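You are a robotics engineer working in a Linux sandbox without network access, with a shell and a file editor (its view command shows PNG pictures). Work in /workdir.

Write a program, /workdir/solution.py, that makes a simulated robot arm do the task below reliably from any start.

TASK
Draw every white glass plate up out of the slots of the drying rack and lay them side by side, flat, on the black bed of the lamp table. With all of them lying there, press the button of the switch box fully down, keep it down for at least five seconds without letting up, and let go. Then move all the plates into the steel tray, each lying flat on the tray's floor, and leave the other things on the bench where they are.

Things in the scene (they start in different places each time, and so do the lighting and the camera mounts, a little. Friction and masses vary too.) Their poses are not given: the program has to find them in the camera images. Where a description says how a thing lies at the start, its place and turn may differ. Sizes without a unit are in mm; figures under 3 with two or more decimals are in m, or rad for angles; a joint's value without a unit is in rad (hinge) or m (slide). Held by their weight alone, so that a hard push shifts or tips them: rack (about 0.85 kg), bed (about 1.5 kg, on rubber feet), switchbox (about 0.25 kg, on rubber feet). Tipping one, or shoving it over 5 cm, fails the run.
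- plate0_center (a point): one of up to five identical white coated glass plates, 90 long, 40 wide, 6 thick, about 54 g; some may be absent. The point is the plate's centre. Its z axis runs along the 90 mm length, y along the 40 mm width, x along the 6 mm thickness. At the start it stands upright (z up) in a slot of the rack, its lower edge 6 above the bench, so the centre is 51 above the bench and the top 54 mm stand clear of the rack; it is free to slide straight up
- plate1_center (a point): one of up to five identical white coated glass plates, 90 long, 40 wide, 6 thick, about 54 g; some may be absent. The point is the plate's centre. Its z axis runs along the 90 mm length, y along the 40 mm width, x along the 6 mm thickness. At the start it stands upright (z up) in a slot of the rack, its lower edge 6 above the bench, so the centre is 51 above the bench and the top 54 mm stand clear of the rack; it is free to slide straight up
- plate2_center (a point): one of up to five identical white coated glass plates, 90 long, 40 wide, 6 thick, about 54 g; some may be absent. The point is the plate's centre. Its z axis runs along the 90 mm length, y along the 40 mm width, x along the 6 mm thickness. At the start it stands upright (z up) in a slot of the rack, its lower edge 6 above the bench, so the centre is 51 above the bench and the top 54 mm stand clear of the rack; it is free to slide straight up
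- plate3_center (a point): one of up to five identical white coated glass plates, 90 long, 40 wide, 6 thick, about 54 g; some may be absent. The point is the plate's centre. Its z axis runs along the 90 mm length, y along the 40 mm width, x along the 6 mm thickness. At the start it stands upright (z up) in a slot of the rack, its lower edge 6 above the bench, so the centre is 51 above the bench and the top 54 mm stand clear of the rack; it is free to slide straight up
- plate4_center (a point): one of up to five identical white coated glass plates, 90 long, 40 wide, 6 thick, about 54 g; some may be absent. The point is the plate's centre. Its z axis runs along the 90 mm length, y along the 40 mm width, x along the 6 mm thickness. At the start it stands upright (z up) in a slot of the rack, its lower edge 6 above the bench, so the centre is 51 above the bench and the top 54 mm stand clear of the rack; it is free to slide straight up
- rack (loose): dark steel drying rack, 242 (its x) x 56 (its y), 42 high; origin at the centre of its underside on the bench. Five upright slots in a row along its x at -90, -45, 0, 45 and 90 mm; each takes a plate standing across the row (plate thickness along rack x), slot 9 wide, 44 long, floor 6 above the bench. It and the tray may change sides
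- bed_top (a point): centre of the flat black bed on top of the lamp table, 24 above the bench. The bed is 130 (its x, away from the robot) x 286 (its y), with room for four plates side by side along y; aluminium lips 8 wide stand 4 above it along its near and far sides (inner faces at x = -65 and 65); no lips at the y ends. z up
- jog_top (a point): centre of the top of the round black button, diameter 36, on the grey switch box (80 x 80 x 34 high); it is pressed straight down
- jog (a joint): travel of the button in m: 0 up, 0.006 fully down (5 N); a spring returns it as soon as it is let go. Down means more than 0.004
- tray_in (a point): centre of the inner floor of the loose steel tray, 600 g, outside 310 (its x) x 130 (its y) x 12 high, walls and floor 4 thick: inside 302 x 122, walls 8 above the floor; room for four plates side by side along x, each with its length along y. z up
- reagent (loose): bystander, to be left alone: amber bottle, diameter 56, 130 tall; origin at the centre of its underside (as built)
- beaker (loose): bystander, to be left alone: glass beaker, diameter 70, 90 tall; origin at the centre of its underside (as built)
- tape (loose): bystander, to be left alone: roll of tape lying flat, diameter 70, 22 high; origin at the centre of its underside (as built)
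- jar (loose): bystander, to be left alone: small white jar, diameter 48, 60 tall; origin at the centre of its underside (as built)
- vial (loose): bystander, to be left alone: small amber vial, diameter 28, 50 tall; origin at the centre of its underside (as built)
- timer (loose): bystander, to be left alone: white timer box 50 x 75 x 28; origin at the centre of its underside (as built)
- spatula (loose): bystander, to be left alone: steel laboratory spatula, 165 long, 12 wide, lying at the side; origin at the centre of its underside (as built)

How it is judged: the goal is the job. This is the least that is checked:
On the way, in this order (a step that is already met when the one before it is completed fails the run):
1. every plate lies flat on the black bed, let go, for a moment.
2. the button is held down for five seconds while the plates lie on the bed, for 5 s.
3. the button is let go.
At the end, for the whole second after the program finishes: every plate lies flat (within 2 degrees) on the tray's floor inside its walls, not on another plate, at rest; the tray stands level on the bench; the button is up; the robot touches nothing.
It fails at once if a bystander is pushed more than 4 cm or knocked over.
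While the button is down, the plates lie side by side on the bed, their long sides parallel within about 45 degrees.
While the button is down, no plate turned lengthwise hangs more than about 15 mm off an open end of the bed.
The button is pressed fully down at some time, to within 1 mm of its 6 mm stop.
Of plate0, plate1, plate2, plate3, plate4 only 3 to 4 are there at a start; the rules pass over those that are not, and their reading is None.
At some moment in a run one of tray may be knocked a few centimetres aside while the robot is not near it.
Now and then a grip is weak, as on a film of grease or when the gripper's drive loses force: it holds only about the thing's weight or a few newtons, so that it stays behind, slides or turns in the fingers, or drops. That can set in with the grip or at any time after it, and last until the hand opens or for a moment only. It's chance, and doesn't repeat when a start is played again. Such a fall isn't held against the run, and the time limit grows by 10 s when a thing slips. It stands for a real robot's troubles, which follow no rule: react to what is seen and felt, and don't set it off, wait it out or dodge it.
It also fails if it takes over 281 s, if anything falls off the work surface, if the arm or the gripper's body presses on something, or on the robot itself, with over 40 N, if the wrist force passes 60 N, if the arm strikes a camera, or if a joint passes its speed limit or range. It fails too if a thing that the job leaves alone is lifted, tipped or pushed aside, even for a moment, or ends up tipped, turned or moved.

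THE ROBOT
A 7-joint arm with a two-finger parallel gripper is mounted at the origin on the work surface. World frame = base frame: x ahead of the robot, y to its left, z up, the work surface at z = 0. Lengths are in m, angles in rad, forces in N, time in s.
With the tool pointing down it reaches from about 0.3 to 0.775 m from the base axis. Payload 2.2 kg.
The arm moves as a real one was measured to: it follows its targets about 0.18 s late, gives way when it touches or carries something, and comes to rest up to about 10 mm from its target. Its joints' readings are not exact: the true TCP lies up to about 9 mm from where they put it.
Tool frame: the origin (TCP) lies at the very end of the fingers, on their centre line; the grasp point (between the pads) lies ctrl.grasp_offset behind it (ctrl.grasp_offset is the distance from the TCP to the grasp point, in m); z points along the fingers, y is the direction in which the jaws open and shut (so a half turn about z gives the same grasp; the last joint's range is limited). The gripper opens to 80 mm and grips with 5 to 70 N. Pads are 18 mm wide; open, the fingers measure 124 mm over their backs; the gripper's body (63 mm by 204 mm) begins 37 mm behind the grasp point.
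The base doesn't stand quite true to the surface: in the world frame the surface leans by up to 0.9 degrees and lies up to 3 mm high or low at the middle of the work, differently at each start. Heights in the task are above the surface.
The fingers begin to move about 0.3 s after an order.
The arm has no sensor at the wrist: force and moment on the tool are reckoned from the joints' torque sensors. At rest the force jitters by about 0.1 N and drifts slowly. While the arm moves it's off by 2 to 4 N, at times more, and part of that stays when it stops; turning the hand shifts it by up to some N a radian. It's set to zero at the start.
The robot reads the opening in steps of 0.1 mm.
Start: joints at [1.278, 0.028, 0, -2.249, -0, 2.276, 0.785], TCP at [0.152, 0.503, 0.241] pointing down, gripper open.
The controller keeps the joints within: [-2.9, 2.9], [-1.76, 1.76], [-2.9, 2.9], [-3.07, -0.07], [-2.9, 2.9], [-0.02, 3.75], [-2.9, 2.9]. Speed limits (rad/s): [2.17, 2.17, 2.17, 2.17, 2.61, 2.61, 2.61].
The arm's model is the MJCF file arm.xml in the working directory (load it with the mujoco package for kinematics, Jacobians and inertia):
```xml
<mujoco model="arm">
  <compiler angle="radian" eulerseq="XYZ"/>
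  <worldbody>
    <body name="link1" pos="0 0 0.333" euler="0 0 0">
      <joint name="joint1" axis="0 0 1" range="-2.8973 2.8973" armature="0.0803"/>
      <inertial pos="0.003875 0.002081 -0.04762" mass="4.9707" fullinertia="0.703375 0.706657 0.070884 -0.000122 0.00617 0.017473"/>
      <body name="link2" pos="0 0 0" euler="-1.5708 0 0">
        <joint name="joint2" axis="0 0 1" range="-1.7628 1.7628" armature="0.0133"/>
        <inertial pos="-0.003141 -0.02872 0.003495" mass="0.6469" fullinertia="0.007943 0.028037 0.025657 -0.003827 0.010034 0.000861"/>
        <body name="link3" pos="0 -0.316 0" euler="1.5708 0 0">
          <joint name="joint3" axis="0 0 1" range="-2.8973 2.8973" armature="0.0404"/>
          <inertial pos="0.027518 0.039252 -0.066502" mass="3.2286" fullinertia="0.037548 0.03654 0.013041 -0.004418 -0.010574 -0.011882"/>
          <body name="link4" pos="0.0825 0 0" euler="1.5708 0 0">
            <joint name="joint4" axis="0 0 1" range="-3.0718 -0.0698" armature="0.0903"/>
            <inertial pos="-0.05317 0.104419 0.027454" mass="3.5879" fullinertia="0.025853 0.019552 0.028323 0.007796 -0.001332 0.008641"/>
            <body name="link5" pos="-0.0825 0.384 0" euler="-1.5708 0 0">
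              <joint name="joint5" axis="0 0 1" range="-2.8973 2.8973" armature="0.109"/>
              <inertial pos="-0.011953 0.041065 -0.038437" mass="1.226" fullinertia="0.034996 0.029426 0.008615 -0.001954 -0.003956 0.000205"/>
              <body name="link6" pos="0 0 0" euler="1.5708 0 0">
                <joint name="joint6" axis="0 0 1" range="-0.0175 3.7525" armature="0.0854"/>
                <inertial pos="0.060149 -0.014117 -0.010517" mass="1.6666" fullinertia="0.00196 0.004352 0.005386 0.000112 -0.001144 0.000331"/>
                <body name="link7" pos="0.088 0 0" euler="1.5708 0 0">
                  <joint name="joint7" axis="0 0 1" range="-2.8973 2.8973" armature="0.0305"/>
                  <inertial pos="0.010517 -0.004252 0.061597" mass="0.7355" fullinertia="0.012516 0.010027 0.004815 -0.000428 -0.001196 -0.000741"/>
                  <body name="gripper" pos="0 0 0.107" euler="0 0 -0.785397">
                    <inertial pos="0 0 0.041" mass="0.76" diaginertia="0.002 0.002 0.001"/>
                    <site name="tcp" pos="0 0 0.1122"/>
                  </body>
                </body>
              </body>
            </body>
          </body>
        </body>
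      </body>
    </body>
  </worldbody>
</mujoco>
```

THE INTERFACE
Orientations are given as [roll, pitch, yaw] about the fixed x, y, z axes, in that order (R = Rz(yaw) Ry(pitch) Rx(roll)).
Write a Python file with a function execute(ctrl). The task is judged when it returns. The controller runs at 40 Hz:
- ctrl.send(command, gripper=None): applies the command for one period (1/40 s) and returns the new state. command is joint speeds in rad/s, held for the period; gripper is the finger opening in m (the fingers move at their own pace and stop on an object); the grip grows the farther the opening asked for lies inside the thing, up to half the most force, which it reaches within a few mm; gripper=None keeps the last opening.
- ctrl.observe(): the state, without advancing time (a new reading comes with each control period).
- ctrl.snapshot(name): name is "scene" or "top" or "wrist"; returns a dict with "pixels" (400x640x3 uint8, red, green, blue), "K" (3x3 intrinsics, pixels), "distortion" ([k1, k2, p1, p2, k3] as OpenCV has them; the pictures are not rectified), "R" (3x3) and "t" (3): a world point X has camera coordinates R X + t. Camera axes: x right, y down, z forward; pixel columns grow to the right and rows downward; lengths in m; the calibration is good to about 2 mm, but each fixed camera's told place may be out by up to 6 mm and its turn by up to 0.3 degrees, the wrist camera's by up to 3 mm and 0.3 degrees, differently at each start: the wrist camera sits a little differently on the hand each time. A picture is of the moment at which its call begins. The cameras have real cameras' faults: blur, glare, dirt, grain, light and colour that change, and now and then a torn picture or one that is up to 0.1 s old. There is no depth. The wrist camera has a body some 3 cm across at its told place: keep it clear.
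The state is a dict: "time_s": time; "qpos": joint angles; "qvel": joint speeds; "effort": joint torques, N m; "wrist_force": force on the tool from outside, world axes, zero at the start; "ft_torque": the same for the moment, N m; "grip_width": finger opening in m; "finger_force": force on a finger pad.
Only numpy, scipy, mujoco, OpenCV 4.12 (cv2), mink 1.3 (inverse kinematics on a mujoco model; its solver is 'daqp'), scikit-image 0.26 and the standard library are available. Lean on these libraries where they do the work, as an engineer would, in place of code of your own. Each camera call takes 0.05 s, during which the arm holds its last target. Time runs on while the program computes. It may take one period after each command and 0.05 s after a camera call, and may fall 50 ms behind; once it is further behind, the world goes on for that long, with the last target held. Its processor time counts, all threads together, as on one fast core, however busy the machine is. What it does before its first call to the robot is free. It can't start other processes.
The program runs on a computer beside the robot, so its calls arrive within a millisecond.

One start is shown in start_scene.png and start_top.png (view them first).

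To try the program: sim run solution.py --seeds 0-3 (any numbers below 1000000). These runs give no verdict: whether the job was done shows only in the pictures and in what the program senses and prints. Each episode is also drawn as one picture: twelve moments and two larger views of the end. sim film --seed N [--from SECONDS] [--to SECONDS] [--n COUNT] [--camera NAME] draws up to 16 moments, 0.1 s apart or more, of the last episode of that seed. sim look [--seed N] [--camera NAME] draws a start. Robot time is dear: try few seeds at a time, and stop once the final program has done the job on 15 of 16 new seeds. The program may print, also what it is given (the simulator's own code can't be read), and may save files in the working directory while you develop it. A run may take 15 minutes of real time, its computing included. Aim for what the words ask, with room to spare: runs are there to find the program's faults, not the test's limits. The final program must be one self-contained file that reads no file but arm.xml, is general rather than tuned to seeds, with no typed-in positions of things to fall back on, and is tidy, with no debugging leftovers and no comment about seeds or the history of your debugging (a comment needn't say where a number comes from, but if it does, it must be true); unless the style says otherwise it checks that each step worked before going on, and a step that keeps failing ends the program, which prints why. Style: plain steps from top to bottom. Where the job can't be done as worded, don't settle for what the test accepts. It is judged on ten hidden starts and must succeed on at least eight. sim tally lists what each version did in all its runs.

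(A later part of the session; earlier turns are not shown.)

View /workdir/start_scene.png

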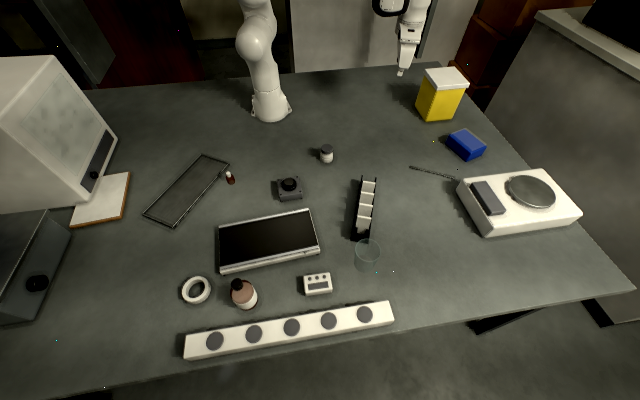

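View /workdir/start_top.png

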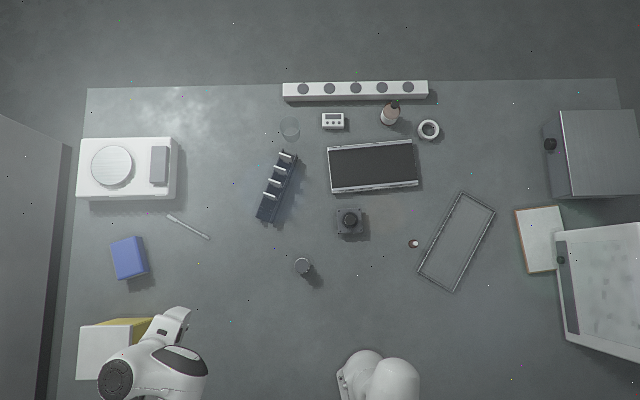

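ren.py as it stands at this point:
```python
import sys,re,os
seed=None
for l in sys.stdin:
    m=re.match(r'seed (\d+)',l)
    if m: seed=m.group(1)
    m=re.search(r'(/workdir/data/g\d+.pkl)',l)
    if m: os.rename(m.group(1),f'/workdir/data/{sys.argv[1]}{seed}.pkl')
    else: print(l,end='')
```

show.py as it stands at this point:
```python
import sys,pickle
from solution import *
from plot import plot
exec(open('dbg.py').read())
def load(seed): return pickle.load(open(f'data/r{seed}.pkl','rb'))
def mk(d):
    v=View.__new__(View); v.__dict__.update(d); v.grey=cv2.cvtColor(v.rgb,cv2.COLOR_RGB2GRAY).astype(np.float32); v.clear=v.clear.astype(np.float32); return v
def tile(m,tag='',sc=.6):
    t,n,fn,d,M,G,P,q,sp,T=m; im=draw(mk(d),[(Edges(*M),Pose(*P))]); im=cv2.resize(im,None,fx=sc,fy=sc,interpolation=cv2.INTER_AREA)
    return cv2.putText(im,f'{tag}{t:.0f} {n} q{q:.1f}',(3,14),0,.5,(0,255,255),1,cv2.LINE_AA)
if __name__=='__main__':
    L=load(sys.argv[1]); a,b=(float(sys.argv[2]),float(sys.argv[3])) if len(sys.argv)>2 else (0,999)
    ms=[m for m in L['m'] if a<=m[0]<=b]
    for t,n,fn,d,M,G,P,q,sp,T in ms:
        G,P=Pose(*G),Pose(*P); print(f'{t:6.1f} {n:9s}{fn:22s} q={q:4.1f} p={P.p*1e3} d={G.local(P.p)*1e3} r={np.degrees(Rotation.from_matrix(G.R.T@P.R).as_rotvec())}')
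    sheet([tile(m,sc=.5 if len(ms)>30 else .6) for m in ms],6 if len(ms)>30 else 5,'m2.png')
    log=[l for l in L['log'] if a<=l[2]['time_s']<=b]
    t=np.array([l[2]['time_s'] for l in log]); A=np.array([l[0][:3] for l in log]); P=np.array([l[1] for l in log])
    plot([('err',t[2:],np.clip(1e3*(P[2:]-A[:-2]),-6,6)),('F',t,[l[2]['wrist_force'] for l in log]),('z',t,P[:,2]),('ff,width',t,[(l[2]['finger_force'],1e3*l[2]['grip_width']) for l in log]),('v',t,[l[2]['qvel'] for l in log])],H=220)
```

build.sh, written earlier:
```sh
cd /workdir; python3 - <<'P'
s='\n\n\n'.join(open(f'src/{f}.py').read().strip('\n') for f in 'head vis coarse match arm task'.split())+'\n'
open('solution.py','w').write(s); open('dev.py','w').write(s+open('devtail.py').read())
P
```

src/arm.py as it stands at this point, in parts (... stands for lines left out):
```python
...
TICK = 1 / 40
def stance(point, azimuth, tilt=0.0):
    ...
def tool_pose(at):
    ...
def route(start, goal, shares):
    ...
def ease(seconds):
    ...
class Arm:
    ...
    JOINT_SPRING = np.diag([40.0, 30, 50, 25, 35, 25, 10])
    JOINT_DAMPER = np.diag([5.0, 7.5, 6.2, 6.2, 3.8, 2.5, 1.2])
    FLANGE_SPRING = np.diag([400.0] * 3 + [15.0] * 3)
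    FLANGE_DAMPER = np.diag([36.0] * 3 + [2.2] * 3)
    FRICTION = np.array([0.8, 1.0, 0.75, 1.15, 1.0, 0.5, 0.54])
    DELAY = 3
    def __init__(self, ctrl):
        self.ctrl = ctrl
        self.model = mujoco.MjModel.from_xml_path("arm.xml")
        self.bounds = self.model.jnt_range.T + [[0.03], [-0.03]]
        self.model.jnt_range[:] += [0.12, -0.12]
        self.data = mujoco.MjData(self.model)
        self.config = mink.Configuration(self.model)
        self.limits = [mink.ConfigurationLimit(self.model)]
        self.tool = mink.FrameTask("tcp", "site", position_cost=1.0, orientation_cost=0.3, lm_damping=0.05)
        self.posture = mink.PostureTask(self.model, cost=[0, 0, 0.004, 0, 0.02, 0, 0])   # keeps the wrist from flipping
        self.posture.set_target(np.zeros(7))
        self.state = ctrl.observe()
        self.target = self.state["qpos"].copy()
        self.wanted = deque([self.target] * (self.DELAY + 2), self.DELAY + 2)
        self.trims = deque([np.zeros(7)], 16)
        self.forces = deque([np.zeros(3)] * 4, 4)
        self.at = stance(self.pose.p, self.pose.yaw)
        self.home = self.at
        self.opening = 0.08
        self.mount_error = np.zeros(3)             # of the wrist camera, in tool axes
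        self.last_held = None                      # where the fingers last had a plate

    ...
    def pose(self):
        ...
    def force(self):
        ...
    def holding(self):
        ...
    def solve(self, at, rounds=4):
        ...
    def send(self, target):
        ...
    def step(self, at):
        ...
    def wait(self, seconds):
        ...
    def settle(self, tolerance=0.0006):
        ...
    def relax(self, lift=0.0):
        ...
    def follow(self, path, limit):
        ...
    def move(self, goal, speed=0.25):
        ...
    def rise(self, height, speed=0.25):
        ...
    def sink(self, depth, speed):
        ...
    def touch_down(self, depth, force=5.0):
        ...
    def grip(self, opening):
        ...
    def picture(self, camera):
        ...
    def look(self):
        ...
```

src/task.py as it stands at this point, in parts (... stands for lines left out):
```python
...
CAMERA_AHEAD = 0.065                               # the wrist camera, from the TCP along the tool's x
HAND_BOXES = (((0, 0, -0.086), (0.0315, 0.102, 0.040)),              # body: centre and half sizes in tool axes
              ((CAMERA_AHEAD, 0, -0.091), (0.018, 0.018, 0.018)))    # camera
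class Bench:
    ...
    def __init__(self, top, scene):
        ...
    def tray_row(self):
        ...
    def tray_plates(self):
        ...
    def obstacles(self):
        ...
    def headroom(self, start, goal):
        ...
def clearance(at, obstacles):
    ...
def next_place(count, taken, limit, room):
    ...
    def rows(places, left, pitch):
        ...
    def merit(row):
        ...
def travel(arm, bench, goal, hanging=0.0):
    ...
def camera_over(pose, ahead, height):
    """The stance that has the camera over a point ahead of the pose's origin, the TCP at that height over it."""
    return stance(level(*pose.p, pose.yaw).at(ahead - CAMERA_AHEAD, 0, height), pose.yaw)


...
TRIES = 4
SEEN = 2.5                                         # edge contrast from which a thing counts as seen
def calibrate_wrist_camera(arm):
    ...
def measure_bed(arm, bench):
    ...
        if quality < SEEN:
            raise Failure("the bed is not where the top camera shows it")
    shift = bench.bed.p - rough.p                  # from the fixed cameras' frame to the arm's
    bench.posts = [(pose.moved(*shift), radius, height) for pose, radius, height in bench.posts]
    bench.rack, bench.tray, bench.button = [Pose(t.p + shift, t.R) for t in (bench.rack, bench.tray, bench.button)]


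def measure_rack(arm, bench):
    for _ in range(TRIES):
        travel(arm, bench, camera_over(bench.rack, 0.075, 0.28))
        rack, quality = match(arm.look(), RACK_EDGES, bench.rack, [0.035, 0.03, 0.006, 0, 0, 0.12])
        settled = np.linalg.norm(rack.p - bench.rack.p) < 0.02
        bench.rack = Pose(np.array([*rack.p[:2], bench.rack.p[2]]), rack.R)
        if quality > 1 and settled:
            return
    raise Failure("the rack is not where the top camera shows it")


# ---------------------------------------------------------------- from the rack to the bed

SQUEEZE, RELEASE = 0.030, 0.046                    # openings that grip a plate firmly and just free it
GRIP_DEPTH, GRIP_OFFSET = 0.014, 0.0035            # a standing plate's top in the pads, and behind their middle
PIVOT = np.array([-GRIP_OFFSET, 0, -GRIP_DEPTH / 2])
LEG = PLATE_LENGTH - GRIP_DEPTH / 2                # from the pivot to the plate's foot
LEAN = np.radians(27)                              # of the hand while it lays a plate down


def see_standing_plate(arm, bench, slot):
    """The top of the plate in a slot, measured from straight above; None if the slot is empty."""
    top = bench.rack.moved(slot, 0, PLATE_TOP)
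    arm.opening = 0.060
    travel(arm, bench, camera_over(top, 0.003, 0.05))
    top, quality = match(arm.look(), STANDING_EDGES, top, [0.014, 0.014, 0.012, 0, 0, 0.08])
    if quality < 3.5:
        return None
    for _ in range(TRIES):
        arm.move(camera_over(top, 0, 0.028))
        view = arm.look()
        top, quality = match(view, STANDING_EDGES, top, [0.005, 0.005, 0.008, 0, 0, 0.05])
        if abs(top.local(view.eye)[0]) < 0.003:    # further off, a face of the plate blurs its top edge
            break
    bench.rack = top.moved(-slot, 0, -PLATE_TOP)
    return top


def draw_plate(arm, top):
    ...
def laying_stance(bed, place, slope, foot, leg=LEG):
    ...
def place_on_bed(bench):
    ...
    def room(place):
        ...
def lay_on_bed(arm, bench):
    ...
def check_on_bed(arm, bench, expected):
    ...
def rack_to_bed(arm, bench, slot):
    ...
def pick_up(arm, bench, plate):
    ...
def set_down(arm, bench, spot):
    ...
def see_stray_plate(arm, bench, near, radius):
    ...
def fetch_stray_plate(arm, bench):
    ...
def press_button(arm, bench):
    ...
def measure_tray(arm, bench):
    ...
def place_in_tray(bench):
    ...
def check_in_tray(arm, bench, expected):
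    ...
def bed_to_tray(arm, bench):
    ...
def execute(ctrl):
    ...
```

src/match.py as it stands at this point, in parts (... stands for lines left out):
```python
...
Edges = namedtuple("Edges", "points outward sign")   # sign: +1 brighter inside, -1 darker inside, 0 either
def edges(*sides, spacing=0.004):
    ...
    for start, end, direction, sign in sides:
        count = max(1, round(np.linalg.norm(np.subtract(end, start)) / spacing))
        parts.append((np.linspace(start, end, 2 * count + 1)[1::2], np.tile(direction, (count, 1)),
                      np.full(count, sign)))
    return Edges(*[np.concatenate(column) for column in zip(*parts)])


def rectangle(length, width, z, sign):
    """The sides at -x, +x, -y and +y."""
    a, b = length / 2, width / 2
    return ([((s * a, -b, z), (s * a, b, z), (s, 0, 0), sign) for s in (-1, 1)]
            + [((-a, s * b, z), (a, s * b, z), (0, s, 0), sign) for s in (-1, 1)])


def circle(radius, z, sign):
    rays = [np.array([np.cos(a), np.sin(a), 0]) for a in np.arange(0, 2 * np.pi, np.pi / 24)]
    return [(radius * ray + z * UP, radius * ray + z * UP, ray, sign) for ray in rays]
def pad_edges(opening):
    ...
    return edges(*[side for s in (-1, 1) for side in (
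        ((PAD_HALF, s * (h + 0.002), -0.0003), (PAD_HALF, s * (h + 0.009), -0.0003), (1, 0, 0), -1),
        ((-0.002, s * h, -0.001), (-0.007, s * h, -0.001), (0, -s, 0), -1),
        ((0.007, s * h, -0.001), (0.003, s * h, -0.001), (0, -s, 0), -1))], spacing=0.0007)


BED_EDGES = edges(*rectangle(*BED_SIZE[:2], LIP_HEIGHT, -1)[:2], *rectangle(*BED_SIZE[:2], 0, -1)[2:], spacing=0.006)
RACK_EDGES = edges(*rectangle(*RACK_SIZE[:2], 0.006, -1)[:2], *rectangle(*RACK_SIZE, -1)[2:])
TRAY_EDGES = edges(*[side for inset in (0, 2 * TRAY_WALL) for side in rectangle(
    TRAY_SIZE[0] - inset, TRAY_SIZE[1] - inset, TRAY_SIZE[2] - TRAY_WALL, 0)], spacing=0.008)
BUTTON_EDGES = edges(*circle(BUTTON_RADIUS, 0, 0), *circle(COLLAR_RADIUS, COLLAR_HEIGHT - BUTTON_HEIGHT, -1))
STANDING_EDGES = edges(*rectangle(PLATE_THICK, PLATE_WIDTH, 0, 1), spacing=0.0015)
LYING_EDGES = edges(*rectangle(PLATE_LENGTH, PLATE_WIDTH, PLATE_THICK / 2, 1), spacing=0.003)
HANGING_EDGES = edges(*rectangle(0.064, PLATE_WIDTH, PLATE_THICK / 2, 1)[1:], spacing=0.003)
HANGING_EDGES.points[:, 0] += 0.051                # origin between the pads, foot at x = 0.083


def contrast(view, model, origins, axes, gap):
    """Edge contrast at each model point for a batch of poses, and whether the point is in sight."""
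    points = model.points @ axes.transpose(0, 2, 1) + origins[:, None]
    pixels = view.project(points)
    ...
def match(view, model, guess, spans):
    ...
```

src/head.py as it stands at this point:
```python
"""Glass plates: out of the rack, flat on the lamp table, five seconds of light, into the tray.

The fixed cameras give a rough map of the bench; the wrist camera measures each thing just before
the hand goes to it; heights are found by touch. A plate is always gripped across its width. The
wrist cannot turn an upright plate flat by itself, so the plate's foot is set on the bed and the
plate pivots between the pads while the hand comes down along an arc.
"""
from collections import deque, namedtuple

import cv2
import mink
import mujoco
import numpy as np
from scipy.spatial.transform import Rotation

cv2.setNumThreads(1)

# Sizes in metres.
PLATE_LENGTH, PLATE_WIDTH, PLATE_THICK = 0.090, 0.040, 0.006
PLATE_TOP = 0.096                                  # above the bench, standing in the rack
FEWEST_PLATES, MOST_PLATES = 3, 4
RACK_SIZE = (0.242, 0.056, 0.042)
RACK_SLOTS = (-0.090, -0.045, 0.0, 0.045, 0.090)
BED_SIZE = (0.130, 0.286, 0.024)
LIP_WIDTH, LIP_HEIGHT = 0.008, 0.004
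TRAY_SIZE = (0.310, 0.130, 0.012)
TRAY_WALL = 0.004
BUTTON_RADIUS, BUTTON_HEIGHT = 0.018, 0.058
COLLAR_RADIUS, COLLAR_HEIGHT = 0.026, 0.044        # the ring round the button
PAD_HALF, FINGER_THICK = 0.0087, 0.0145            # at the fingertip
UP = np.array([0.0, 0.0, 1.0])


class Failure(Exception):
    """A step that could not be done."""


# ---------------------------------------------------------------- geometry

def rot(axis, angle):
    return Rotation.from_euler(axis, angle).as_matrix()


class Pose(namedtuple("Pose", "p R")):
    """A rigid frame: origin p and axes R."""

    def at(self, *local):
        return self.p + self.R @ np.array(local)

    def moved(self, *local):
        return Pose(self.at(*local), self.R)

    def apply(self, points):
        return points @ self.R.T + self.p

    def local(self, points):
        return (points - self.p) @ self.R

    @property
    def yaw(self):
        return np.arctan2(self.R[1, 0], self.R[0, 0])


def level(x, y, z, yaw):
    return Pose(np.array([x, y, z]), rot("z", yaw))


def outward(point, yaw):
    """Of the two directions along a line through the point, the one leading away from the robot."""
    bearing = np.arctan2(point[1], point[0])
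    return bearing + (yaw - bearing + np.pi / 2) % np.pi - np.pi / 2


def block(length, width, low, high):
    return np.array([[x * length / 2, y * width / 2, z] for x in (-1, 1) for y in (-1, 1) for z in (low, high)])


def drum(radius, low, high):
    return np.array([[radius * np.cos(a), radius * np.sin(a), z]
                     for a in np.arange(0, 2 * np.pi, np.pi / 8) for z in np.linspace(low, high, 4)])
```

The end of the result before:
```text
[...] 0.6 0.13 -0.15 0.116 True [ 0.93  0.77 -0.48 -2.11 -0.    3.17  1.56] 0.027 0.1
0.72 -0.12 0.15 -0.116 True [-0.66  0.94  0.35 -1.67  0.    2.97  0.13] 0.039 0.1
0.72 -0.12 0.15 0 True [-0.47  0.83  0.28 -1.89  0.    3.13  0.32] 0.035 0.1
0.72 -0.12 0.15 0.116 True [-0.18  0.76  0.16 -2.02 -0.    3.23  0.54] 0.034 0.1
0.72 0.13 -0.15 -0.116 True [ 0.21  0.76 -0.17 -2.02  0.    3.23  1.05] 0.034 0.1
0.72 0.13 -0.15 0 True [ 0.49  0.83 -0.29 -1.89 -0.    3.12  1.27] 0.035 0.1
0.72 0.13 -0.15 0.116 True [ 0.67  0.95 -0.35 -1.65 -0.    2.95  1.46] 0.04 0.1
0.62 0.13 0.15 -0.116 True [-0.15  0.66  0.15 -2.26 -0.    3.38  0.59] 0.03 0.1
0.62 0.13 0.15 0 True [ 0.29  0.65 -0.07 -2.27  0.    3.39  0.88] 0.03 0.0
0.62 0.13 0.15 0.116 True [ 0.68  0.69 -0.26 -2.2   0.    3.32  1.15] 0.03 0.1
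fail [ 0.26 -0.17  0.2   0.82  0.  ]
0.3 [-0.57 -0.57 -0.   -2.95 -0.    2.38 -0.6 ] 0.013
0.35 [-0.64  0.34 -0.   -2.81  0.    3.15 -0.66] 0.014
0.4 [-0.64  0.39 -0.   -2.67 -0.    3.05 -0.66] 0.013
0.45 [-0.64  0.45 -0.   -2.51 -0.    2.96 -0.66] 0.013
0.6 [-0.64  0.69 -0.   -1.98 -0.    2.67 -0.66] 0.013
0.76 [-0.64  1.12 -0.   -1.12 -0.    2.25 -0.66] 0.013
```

```bash
cd /workdir; python3 - <<'E'
s=open('src/arm.py').read()
s=s.replace('self.model.jnt_range.T + [[0.03], [-0.03]]','self.model.jnt_range.T + [[0.02], [-0.02]]').replace('+= [0.12, -0.12]','+= [0.07, -0.07]')
open('src/arm.py','w').write(s)
s=open('src/task.py').read()
s=s.replace('''    return stance(level(*pose.p, pose.yaw).at(ahead - CAMERA_AHEAD, 0, height), pose.yaw)
''','''    point = level(*pose.p, pose.yaw).at(ahead - CAMERA_AHEAD, 0, height)
    radius = np.hypot(*point[:2])
    point[:2] *= np.clip(radius, 0.32, 0.775) / radius
    return stance(point, pose.yaw)
''')
open('src/task.py','w').write(s)
E
sh build.sh; sim run dev.py --seeds 2 | python3 ren.py r; python3 show.py 2
```

View /workdir/m2.png

View /workdir/m.png

```text
seed 2: ran (13.27 s, 1.82 s of it while the program computed)
  peaks (forces smoothed over 0.04 s; joint_speed as a share of its limit): {'wrist_N': 1.44, 'joint_speed': 0.45}
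  printed:
    [11.9] Stopped: the rack is not where the top camera shows it.
seed 2 drawn, picture: /workdir/pics/film_40_2.png
1 run
   2.4 PADS     calibrate_wrist_camera q= 5.8 p=[150.32 497.72 240.15] d=[-5.39  0.23  1.87] r=[0. 0. 0.]
   6.2 BED      measure_bed            q= 6.4 p=[ 708.98 -110.28   27.66] d=[ 4.5  -6.53  3.66] r=[0.   0.   1.07]
   7.6 BED      measure_bed            q= 4.6 p=[ 707.91 -107.98   27.07] d=[-0.95  2.35 -0.59] r=[0.   0.   0.08]
   9.6 RACK     measure_rack           q= 0.9 p=[580.61 202.07   5.36] d=[8.82 7.99 2.29] r=[0.   0.   3.34]
  10.5 RACK     measure_rack           q= 0.9 p=[579.43 203.75  -1.91] d=[-1.81  0.97 -4.98] r=[0.  0.  0.2]
  11.2 RACK     measure_rack           q= 0.9 p=[578.62 203.69   0.66] d=[-0.7  -0.41 -2.42] r=[ 0.    0.   -0.06]
  11.9 RACK     measure_rack           q= 0.8 p=[581.74 201.91   2.42] d=[ 3.59 -0.2  -0.65] r=[0.   0.   0.02]
```

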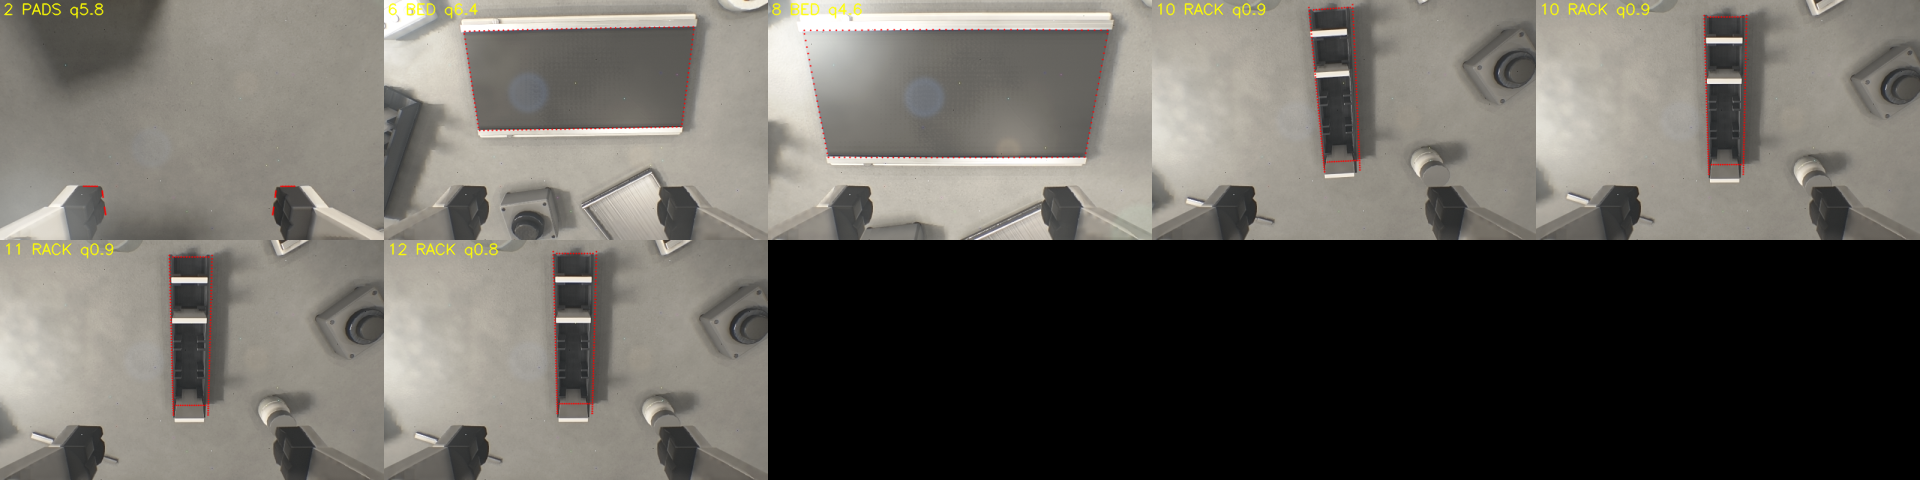

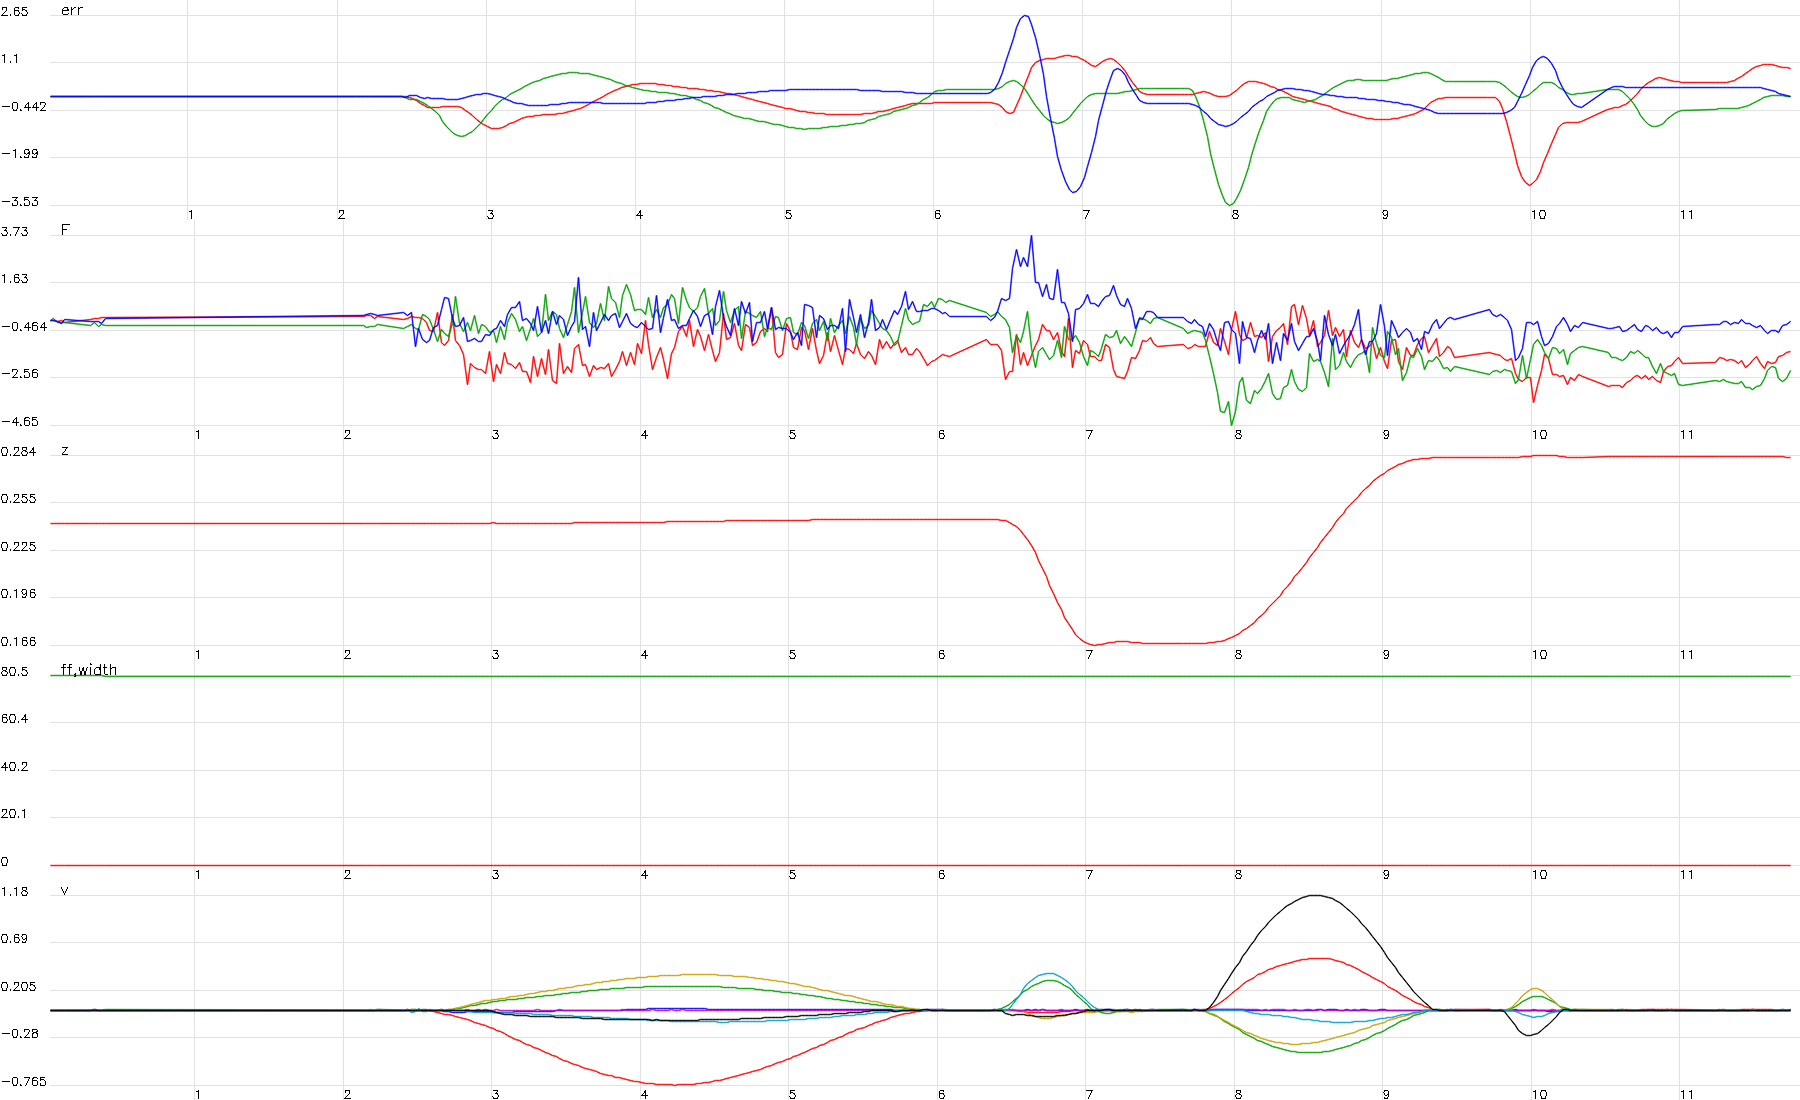

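```bash
cd /workdir; python3 - <<'E'
s=open('src/match.py').read()
s=s.replace('''RACK_EDGES = edges(*rectangle(*RACK_SIZE[:2], 0.006, -1)[:2], *rectangle(*RACK_SIZE, -1)[2:])''','''RACK_EDGES = edges(*rectangle(*RACK_SIZE[:2], 0.006, -1)[:2], *rectangle(*RACK_SIZE, -1)[2:],
                   *[side for x in RACK_SLOTS for side in rectangle(PLATE_THICK, PLATE_WIDTH, PLATE_TOP, 1, x)])''')
s=s.replace('''def rectangle(length, width, z, sign):
    """The sides at -x, +x, -y and +y."""
    a, b = length / 2, width / 2
    return ([((s * a, -b, z), (s * a, b, z), (s, 0, 0), sign) for s in (-1, 1)]
            + [((-a, s * b, z), (a, s * b, z), (0, s, 0), sign) for s in (-1, 1)])''','''def rectangle(length, width, z, sign, x=0.0):
    """The sides at -x, +x, -y and +y of a rectangle centred on (x, 0, z)."""
    a, b = length / 2, width / 2
    return ([((x + s * a, -b, z), (x + s * a, b, z), (s, 0, 0), sign) for s in (-1, 1)]
            + [((x - a, s * b, z), (x + a, s * b, z), (0, s, 0), sign) for s in (-1, 1)])''')
s=s.replace('''HANGING_EDGES = edges(*rectangle(0.064, PLATE_WIDTH, PLATE_THICK / 2, 1)[1:], spacing=0.003)
HANGING_EDGES.points[:, 0] += 0.051                # origin between the pads, foot at x = 0.083''','''HANGING_EDGES = edges(*rectangle(0.064, PLATE_WIDTH, PLATE_THICK / 2, 1, -0.032)[1:], spacing=0.003)   # foot at x = 0''')
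s=s.replace("PLATE_THICK / 2, 1, -0.032)[1:], spacing=0.003)   # foot at x = 0","PLATE_THICK / 2, 1, LEG - 0.032)[1:], spacing=0.003)")
open('src/match.py','w').write(s)
s=open('src/task.py').read()
a=s.index('def measure_rack'); b=s.index('# ---------------------------------------------------------------- from the rack')
s=s[:a]+'''def measure_rack(arm, bench):
    for _ in range(TRIES):
        travel(arm, bench, camera_over(bench.rack, 0.075, 0.28))
        view, before = arm.look(), bench.rack
        rack, _ = match(view, RACK_EDGES, before, [0.03, 0.03, 0, 0, 0, 0.12])
        bench.rack, _ = match(view, RACK_EDGES, rack, [0.006, 0.004, 0.012, 0, 0, 0.03])
        if np.linalg.norm(rack.p - before.p) < 0.016:
            return
    raise Failure("the rack is not where the top camera shows it")


'''+s[b:]
a=s.index('SQUEEZE, RELEASE'); b=s.index('def see_standing_plate')
consts=s[a:b].strip('\n'); s=s[:a]+s[b:]
open('src/task.py','w').write(s)
h=open('src/head.py').read()
h=h.replace('UP = np.array([0.0, 0.0, 1.0])\n','UP = np.array([0.0, 0.0, 1.0])\n\n# How a plate is held.\n'+consts+'\n')
open('src/head.py','w').write(h)
E
sh build.sh; sim run dev.py --seeds 2 | python3 ren.py r; python3 show.py 2
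```

View /workdir/m2.png

View /workdir/m.png

```text
seed 2: ran (141.54 s, 2.59 s of it while the program computed)
  peaks (forces smoothed over 0.04 s; joint_speed as a share of its limit): {'wrist_N': 19.26, 'joint_speed': 0.64}
  printed:
    [89.5] A plate got away on its way to the tray; fetching it.
    [140.0] Done: 3 plates exposed and laid in the tray.
seed 2 drawn, picture: /workdir/pics/film_41_2.png
1 run
   2.4 PADS     calibrate_wrist_camera q= 5.8 p=[150.34 497.73 240.14] d=[-5.38  0.24  1.87] r=[0. 0. 0.]
   6.2 BED      measure_bed            q= 6.5 p=[ 708.95 -110.2    27.64] d=[ 4.48 -6.44  3.64] r=[0.   0.   1.04]
   7.6 BED      measure_bed            q= 4.8 p=[ 707.92 -108.01   27.1 ] d=[-0.92  2.24 -0.54] r=[0.   0.   0.13]
   9.6 RACK     measure_rack           q= 0.3 p=[575.49 205.25   3.1 ] d=[2.76 8.2  0.  ] r=[0.   0.   3.31]
   9.6 RACK     measure_rack           q= 0.4 p=[575.43 205.23   3.15] d=[-0.04 -0.04  0.05] r=[0.   0.   0.05]
  11.3 STANDING see_standing_plate     q= 8.8 p=[493.95 256.42 100.16] d=[-5.79  9.21  1.  ] r=[0.   0.   0.49]
  12.2 STANDING see_standing_plate     q= 9.0 p=[493.86 256.89 100.86] d=[-0.29  0.38  0.71] r=[0.   0.   0.07]
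  12.9 STANDING see_standing_plate     q= 9.2 p=[493.83 256.92 100.65] d=[-0.04  0.01 -0.22] r=[ 0.    0.   -0.04]
  13.6 STANDING see_standing_plate     q= 9.0 p=[493.89 256.88 100.69] d=[ 0.07 -0.01  0.04] r=[0.   0.   0.01]
  14.2 STANDING see_standing_plate     q= 8.6 p=[493.87 256.91 100.55] d=[-0.03  0.02 -0.14] r=[ 0.    0.   -0.02]
  22.4 HANGING  lay_on_bed             q= 9.8 p=[ 713.23 -211.71  127.19] d=[ 0.23  0.37 -1.32] r=[ 0.   -1.01  0.46]
  29.6 LYING    check_on_bed           q=11.2 p=[ 713.34 -216.06   29.1 ] d=[ 2.43 -4.18  2.  ] r=[0.   0.   0.16]
  32.3 STANDING see_standing_plate     q= 0.0 p=[536.14 246.74  94.02] d=[-2.58  9.49 -6.53] r=[0.   0.   3.33]
  33.3 STANDING see_standing_plate     q=-0.1 p=[576.23 224.81  91.42] d=[-1.92  7.45 -9.13] r=[0.   0.   2.46]
  34.2 STANDING see_standing_plate     q= 8.8 p=[614.29 191.06 102.57] d=[ 2.11 -6.08  2.02] r=[ 0.    0.   -0.37]
  35.0 STANDING see_standing_plate     q= 8.6 p=[613.75 191.59 103.29] d=[-0.72  0.23  0.72] r=[0.   0.   0.11]
  35.6 STANDING see_standing_plate     q= 9.0 p=[613.73 191.66 102.79] d=[-0.05  0.06 -0.49] r=[0.   0.   0.02]
  36.3 STANDING see_standing_plate     q= 8.3 p=[613.73 191.56 103.  ] d=[ 0.05 -0.09  0.2 ] r=[0.   0.   0.06]
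  37.0 STANDING see_standing_plate     q= 8.2 p=[613.75 191.57 102.96] d=[ 0.01  0.02 -0.04] r=[ 0.    0.   -0.03]
  44.0 HANGING  lay_on_bed             q=10.2 p=[702.26 -11.89 126.01] d=[ 1.29  0.41 -1.11] r=[-0.   -1.25  0.05]
  51.2 LYING    check_on_bed           q= 9.4 p=[703.48 -17.53  31.72] d=[ 3.57 -5.42  4.62] r=[0.   0.   0.05]
  52.8 STANDING see_standing_plate     q= 8.9 p=[653.96 169.14 102.03] d=[ 1.   -2.26 -0.94] r=[ 0.   0.  -0.3]
  53.6 STANDING see_standing_plate     q= 8.0 p=[653.45 169.75 102.37] d=[-0.74  0.31  0.35] r=[0.   0.   0.23]
  54.2 STANDING see_standing_plate     q= 8.2 p=[653.46 169.76 102.32] d=[ 0.01  0.02 -0.05] r=[0.   0.   0.14]
  54.9 STANDING see_standing_plate     q= 8.3 p=[653.43 169.78 102.01] d=[-0.04  0.   -0.31] r=[ 0.    0.   -0.11]
  55.6 STANDING see_standing_plate     q= 8.3 p=[653.44 169.8  101.83] d=[-0.01  0.02 -0.18] r=[ 0.  0. -0.]
  63.0 HANGING  lay_on_bed             q= 9.8 p=[ 710.94 -151.88  125.87] d=[ 1.79  0.14 -0.47] r=[-0.   -0.5   0.26]
  70.2 LYING    check_on_bed           q=11.2 p=[ 709.18 -156.61   30.12] d=[ 1.57 -4.6   3.03] r=[0.   0.   0.11]
  71.9 BUTTON   press_button           q= 1.4 p=[482.41 -28.23  64.06] d=[ 1.75 -0.04  2.96] r=[0. 0. 0.]
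  72.8 BUTTON   press_button           q= 2.1 p=[480.81 -25.88  58.5 ] d=[-1.74  2.26 -5.56] r=[0. 0. 0.]
  86.6 LYING    pick_up                q=10.2 p=[ 707.55 -155.92   29.12] d=[-1.58  0.79 -1.  ] r=[0.  0.  0.1]
  91.5 LYING    see_stray_plate        q=11.4 p=[ 709.8  -162.03   29.69] d=[ 3.43 -0.69 14.59] r=[ 0.    0.   -2.48]
  92.9 LYING    see_stray_plate        q=11.1 p=[ 708.52 -156.55   28.95] d=[-0.94  5.54 -0.74] r=[1.84 0.87 0.28]
  94.5 LYING    pick_up                q=10.1 p=[ 707.56 -155.74   29.  ] d=[-0.9   0.88  0.06] r=[ 0.    0.   -0.14]
 100.8 TRAY     measure_tray           q= 3.7 p=[ 441.16 -288.58    4.36] d=[ 4.27  4.44 -2.74] r=[ 0.    0.   -0.54]
 102.1 TRAY     measure_tray           q= 2.5 p=[ 442.34 -293.73    3.35] d=[ 4.05  2.93 -1.01] r=[0.   0.   0.08]
 108.0 LYING    check_in_tray          q= 7.6 p=[ 368.75 -349.15    4.86] d=[ 2.31 -0.1   1.52] r=[ 0.    0.   -0.22]
 111.7 LYING    pick_up                q= 8.3 p=[701.56 -17.32  30.36] d=[-1.91  0.32 -1.35] r=[0.   0.   0.04]
 118.4 TRAY     measure_tray           q= 2.6 p=[ 439.17 -290.04    3.15] d=[ 5.    3.3  -0.19] r=[ 0.    0.   -0.19]
 118.4 LYING    measure_tray           q= 6.5 p=[ 369.66 -354.2     4.67] d=[ 9.8  -1.71  0.  ] r=[ 0.    0.   -0.65]
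 124.1 LYING    check_in_tray          q= 7.2 p=[ 477.16 -266.36    6.77] d=[2.66 0.69 3.61] r=[ 0.    0.   -0.38]
 127.3 LYING    pick_up                q=10.3 p=[ 711.82 -215.52   28.31] d=[-1.49  0.63 -0.79] r=[0.   0.   0.73]
 133.2 TRAY     measure_tray           q= 2.2 p=[ 438.2  -290.78    6.72] d=[4.83 2.98 3.57] r=[ 0.    0.   -0.24]
 133.2 LYING    measure_tray           q= 6.3 p=[ 370.99 -353.69    8.24] d=[0.7  2.66 0.  ] r=[ 0.    0.   -0.37]
 133.2 LYING    measure_tray           q= 7.1 p=[ 475.06 -269.89   10.34] d=[ 1.45 -2.51  0.  ] r=[ 0.    0.   -0.11]
 140.0 LYING    check_in_tray          q= 7.2 p=[ 420.05 -306.69    4.76] d=[ 2.57  0.   -1.96] r=[ 0.    0.   -0.24]
```

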